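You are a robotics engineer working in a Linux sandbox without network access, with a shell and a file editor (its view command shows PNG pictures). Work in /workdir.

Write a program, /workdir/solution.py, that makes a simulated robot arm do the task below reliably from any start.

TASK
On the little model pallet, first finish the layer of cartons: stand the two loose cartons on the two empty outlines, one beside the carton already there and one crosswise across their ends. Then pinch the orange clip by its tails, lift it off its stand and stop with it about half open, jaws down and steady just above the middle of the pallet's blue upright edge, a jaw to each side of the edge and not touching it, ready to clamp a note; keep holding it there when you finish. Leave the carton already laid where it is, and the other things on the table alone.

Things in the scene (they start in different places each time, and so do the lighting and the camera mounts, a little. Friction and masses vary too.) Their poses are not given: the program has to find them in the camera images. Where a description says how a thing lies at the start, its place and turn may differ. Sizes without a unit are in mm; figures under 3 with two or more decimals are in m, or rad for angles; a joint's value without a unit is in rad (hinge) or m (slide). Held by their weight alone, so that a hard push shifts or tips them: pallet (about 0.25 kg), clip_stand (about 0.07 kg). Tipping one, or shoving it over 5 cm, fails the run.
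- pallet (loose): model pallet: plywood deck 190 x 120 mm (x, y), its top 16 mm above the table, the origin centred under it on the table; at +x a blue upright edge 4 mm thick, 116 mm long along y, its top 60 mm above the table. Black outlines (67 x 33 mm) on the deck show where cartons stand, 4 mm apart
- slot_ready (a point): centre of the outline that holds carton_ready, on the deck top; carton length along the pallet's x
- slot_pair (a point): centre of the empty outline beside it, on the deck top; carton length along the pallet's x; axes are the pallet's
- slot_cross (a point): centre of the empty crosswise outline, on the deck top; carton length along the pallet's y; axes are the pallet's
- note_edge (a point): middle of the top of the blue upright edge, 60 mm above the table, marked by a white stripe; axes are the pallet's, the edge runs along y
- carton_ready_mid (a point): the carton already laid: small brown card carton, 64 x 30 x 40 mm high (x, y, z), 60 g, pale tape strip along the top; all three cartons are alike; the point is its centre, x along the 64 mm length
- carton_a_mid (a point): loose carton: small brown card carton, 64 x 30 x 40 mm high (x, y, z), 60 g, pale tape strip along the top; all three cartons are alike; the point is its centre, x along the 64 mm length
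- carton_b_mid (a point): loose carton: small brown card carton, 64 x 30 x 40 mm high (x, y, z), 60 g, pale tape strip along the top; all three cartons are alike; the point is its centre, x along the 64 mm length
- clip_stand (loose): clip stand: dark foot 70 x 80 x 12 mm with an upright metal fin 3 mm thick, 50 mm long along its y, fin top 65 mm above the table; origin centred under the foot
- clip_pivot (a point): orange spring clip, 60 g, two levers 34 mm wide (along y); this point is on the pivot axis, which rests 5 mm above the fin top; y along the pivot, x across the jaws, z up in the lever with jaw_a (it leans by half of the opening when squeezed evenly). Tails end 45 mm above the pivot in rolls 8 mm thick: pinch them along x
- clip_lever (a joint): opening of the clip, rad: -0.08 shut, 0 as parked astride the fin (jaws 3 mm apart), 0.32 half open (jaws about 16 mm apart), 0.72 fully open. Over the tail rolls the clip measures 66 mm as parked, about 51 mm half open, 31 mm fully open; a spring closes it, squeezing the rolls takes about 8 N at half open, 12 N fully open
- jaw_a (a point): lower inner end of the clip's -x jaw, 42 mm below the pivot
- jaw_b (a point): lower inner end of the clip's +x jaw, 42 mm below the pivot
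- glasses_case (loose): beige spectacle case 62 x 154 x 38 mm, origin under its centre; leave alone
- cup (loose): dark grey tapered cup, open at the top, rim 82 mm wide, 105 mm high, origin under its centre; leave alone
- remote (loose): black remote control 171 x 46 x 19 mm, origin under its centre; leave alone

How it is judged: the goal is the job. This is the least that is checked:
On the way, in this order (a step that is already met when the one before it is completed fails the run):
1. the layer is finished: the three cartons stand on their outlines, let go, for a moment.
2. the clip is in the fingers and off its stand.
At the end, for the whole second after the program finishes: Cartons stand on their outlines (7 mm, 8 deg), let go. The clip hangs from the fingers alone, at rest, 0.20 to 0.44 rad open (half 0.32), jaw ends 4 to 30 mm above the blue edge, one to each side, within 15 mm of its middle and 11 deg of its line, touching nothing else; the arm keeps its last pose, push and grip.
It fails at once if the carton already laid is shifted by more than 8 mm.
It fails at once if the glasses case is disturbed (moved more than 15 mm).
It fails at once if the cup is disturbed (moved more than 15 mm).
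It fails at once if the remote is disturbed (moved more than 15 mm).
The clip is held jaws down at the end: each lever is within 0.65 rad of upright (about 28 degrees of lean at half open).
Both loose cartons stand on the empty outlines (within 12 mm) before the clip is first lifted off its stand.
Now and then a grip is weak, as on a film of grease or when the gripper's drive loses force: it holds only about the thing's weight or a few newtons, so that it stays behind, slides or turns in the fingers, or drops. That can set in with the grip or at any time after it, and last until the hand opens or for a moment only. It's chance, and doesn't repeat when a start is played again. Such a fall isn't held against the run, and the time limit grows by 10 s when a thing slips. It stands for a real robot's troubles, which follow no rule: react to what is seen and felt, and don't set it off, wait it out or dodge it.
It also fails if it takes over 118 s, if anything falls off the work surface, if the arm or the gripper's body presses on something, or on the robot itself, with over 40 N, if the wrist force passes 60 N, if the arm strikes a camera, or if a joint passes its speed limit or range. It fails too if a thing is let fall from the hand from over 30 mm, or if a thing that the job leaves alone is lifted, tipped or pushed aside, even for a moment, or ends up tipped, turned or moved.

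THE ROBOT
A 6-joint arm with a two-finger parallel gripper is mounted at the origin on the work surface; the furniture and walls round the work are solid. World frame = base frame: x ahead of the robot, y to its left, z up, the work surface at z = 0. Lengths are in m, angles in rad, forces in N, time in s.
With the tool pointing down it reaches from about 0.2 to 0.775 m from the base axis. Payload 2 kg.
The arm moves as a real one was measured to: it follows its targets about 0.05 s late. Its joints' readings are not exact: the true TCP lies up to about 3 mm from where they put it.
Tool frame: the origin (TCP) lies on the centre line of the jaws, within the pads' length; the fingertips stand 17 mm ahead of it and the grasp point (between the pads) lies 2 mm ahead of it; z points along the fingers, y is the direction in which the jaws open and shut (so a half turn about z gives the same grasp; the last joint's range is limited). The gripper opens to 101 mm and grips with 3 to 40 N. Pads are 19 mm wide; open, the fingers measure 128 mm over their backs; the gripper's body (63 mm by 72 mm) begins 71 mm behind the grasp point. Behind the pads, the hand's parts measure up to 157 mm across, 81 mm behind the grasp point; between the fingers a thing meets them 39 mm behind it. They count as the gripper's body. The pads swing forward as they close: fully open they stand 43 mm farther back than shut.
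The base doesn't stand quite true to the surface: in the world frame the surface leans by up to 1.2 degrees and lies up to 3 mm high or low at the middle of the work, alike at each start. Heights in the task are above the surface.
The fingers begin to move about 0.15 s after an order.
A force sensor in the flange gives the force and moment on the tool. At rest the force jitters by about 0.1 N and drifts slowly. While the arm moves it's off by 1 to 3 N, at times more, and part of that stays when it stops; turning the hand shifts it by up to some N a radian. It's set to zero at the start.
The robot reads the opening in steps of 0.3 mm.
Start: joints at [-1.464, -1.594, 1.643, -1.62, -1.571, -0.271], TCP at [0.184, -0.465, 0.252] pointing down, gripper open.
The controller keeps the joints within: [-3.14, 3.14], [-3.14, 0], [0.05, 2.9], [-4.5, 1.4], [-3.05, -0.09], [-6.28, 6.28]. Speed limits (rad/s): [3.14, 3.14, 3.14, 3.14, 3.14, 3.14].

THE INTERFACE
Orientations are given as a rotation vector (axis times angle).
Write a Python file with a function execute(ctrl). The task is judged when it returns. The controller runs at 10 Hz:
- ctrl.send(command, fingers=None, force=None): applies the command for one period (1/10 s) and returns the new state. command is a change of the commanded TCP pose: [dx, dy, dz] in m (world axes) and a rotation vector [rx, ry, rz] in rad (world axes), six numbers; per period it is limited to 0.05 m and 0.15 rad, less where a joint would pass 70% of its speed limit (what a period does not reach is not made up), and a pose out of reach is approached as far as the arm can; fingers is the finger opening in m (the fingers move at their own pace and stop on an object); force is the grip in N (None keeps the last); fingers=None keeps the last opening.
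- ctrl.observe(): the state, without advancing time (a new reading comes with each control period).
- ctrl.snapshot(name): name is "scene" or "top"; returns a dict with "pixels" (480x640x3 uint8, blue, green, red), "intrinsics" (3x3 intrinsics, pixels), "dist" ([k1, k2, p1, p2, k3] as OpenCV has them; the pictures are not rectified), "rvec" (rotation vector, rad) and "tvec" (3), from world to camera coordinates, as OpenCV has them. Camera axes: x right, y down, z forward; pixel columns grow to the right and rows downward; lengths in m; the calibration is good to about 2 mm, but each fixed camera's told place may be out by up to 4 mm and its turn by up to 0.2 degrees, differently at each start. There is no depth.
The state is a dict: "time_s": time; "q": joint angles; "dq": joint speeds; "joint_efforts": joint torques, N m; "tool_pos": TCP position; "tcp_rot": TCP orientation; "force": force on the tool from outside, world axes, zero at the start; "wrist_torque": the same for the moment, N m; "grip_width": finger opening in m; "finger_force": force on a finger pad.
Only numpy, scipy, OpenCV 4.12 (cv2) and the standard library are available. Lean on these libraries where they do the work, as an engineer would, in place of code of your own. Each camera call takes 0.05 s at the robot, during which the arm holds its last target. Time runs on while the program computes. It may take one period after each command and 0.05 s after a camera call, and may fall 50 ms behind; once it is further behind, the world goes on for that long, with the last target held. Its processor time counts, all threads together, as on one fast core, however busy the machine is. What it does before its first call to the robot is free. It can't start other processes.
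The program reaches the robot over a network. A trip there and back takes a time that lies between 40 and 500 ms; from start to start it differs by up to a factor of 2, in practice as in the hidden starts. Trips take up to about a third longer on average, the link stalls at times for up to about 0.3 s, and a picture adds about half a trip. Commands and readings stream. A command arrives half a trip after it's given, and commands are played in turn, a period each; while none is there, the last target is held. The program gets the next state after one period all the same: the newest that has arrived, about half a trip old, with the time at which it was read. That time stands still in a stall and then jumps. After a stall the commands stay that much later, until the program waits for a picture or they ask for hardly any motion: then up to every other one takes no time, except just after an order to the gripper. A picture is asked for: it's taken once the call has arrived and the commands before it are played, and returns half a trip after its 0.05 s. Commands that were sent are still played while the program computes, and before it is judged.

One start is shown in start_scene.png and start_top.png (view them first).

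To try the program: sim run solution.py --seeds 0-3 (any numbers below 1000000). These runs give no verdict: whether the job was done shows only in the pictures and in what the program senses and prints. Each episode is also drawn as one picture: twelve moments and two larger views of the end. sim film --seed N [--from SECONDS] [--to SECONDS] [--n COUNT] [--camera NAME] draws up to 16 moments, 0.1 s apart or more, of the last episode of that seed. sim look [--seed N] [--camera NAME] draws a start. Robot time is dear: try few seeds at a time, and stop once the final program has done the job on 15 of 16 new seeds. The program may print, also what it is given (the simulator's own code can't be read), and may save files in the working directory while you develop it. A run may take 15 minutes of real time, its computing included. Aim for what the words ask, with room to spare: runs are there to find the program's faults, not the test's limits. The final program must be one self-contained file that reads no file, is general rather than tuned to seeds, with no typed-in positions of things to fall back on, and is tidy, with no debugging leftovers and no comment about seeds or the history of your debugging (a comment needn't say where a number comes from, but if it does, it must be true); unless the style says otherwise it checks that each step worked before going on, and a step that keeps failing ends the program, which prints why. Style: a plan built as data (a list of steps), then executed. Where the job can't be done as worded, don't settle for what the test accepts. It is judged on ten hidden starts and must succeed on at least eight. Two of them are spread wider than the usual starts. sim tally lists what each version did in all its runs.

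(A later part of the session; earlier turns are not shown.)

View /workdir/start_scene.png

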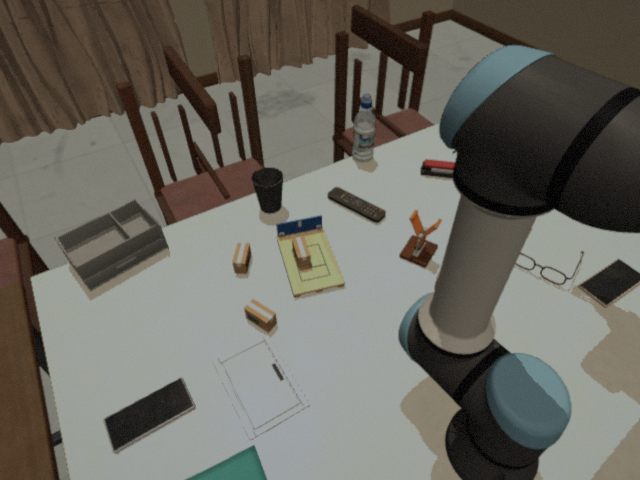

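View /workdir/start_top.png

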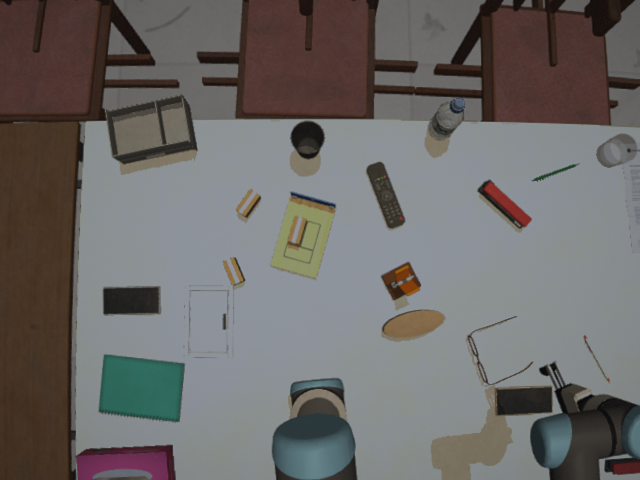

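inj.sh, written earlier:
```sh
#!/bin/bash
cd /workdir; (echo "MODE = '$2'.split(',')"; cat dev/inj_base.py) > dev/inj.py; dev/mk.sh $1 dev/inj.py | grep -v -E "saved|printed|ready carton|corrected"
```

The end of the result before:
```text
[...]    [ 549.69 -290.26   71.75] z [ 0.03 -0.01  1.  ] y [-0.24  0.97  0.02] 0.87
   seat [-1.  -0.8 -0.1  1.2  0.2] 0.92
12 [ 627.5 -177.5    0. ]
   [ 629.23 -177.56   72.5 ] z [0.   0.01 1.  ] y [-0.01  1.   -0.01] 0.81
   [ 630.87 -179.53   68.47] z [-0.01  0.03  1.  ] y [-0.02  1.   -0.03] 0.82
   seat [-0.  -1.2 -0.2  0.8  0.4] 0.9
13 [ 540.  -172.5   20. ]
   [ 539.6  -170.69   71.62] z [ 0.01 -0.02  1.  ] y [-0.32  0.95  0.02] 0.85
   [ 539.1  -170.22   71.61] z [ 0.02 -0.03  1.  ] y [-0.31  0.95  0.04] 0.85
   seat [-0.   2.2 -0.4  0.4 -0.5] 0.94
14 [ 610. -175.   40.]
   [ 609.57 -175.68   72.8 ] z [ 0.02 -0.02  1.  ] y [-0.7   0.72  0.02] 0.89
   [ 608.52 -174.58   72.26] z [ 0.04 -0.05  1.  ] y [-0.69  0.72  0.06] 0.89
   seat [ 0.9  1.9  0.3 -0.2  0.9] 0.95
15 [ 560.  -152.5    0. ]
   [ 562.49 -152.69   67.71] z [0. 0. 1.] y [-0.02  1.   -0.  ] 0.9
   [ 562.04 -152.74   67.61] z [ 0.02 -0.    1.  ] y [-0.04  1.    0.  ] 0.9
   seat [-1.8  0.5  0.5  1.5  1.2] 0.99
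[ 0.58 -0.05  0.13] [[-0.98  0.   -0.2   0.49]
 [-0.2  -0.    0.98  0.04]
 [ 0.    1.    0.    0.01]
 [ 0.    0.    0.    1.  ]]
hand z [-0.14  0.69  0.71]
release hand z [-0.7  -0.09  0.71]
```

```bash
cd /workdir; dev/inj.sh 19 border,clipstay; dev/inj.sh 20 clipdrop
```

```text
seed 19: ran (89.45 s, 5.03 s of it while the program computed)
  peaks (forces smoothed over 0.04 s; joint_speed as a share of its limit): {'wrist_N': 4.73, 'joint_speed': 0.58}
    INJECT border 13.3917
     14.2 s  'place pair' failed: the carton slipped out of the fingers
     46.4 s  pair carton is off its outline by [-1.2  0.2  0.1] (mm, mm, deg)
     61.9 s  pair carton is off its outline by [-1.4  0.2  0.1] (mm, mm, deg)
     61.9 s  cross carton is off its outline by [ 0.3  0.5 -0.2] (mm, mm, deg)
    INJECT clipstay 67.8917
     68.7 s  'lift clip' failed: the fingers are too weak to keep the clip open
     74.5 s  clip [ 545.9 -343.4   81.5] [0. 0. 1.] [-0.61 -0.79  0.  ] 0.97
       seat [ 1.2 -2.  -0.7  1.6 -0.5] 0.92
       seat [ 0.4 -3.  -1.3 -0.4 -0. ] 0.92
     87.3 s  jaws are [ 0.9 -4.  -1. ] mm off their goal, 0.31 rad open
     87.7 s  the job is done
seed 19 drawn, picture: /workdir/pics/film_37_19.png
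1 run
seed 20: ran (62.48 s, 4.01 s of it while the program computed)
  peaks (forces smoothed over 0.04 s; joint_speed as a share of its limit): {'wrist_N': 4.34, 'joint_speed': 0.57}
     20.5 s  pair carton is off its outline by [-0.3 -1.9  0.2] (mm, mm, deg)
     26.8 s  'pick cross' failed: the carton slipped out of the fingers
     44.5 s  pair carton is off its outline by [-0.4 -2.   0.2] (mm, mm, deg)
     44.5 s  cross carton is off its outline by [ 0.5  0.1 -0.5] (mm, mm, deg)
    INJECT clipdrop 51.5417
     52.2 s  'lift clip' failed: the fingers are too weak to keep the clip open
     60.6 s  giving up: the clip slipped out of the fingers
seed 20 drawn, picture: /workdir/pics/film_38_20.png
1 run
```

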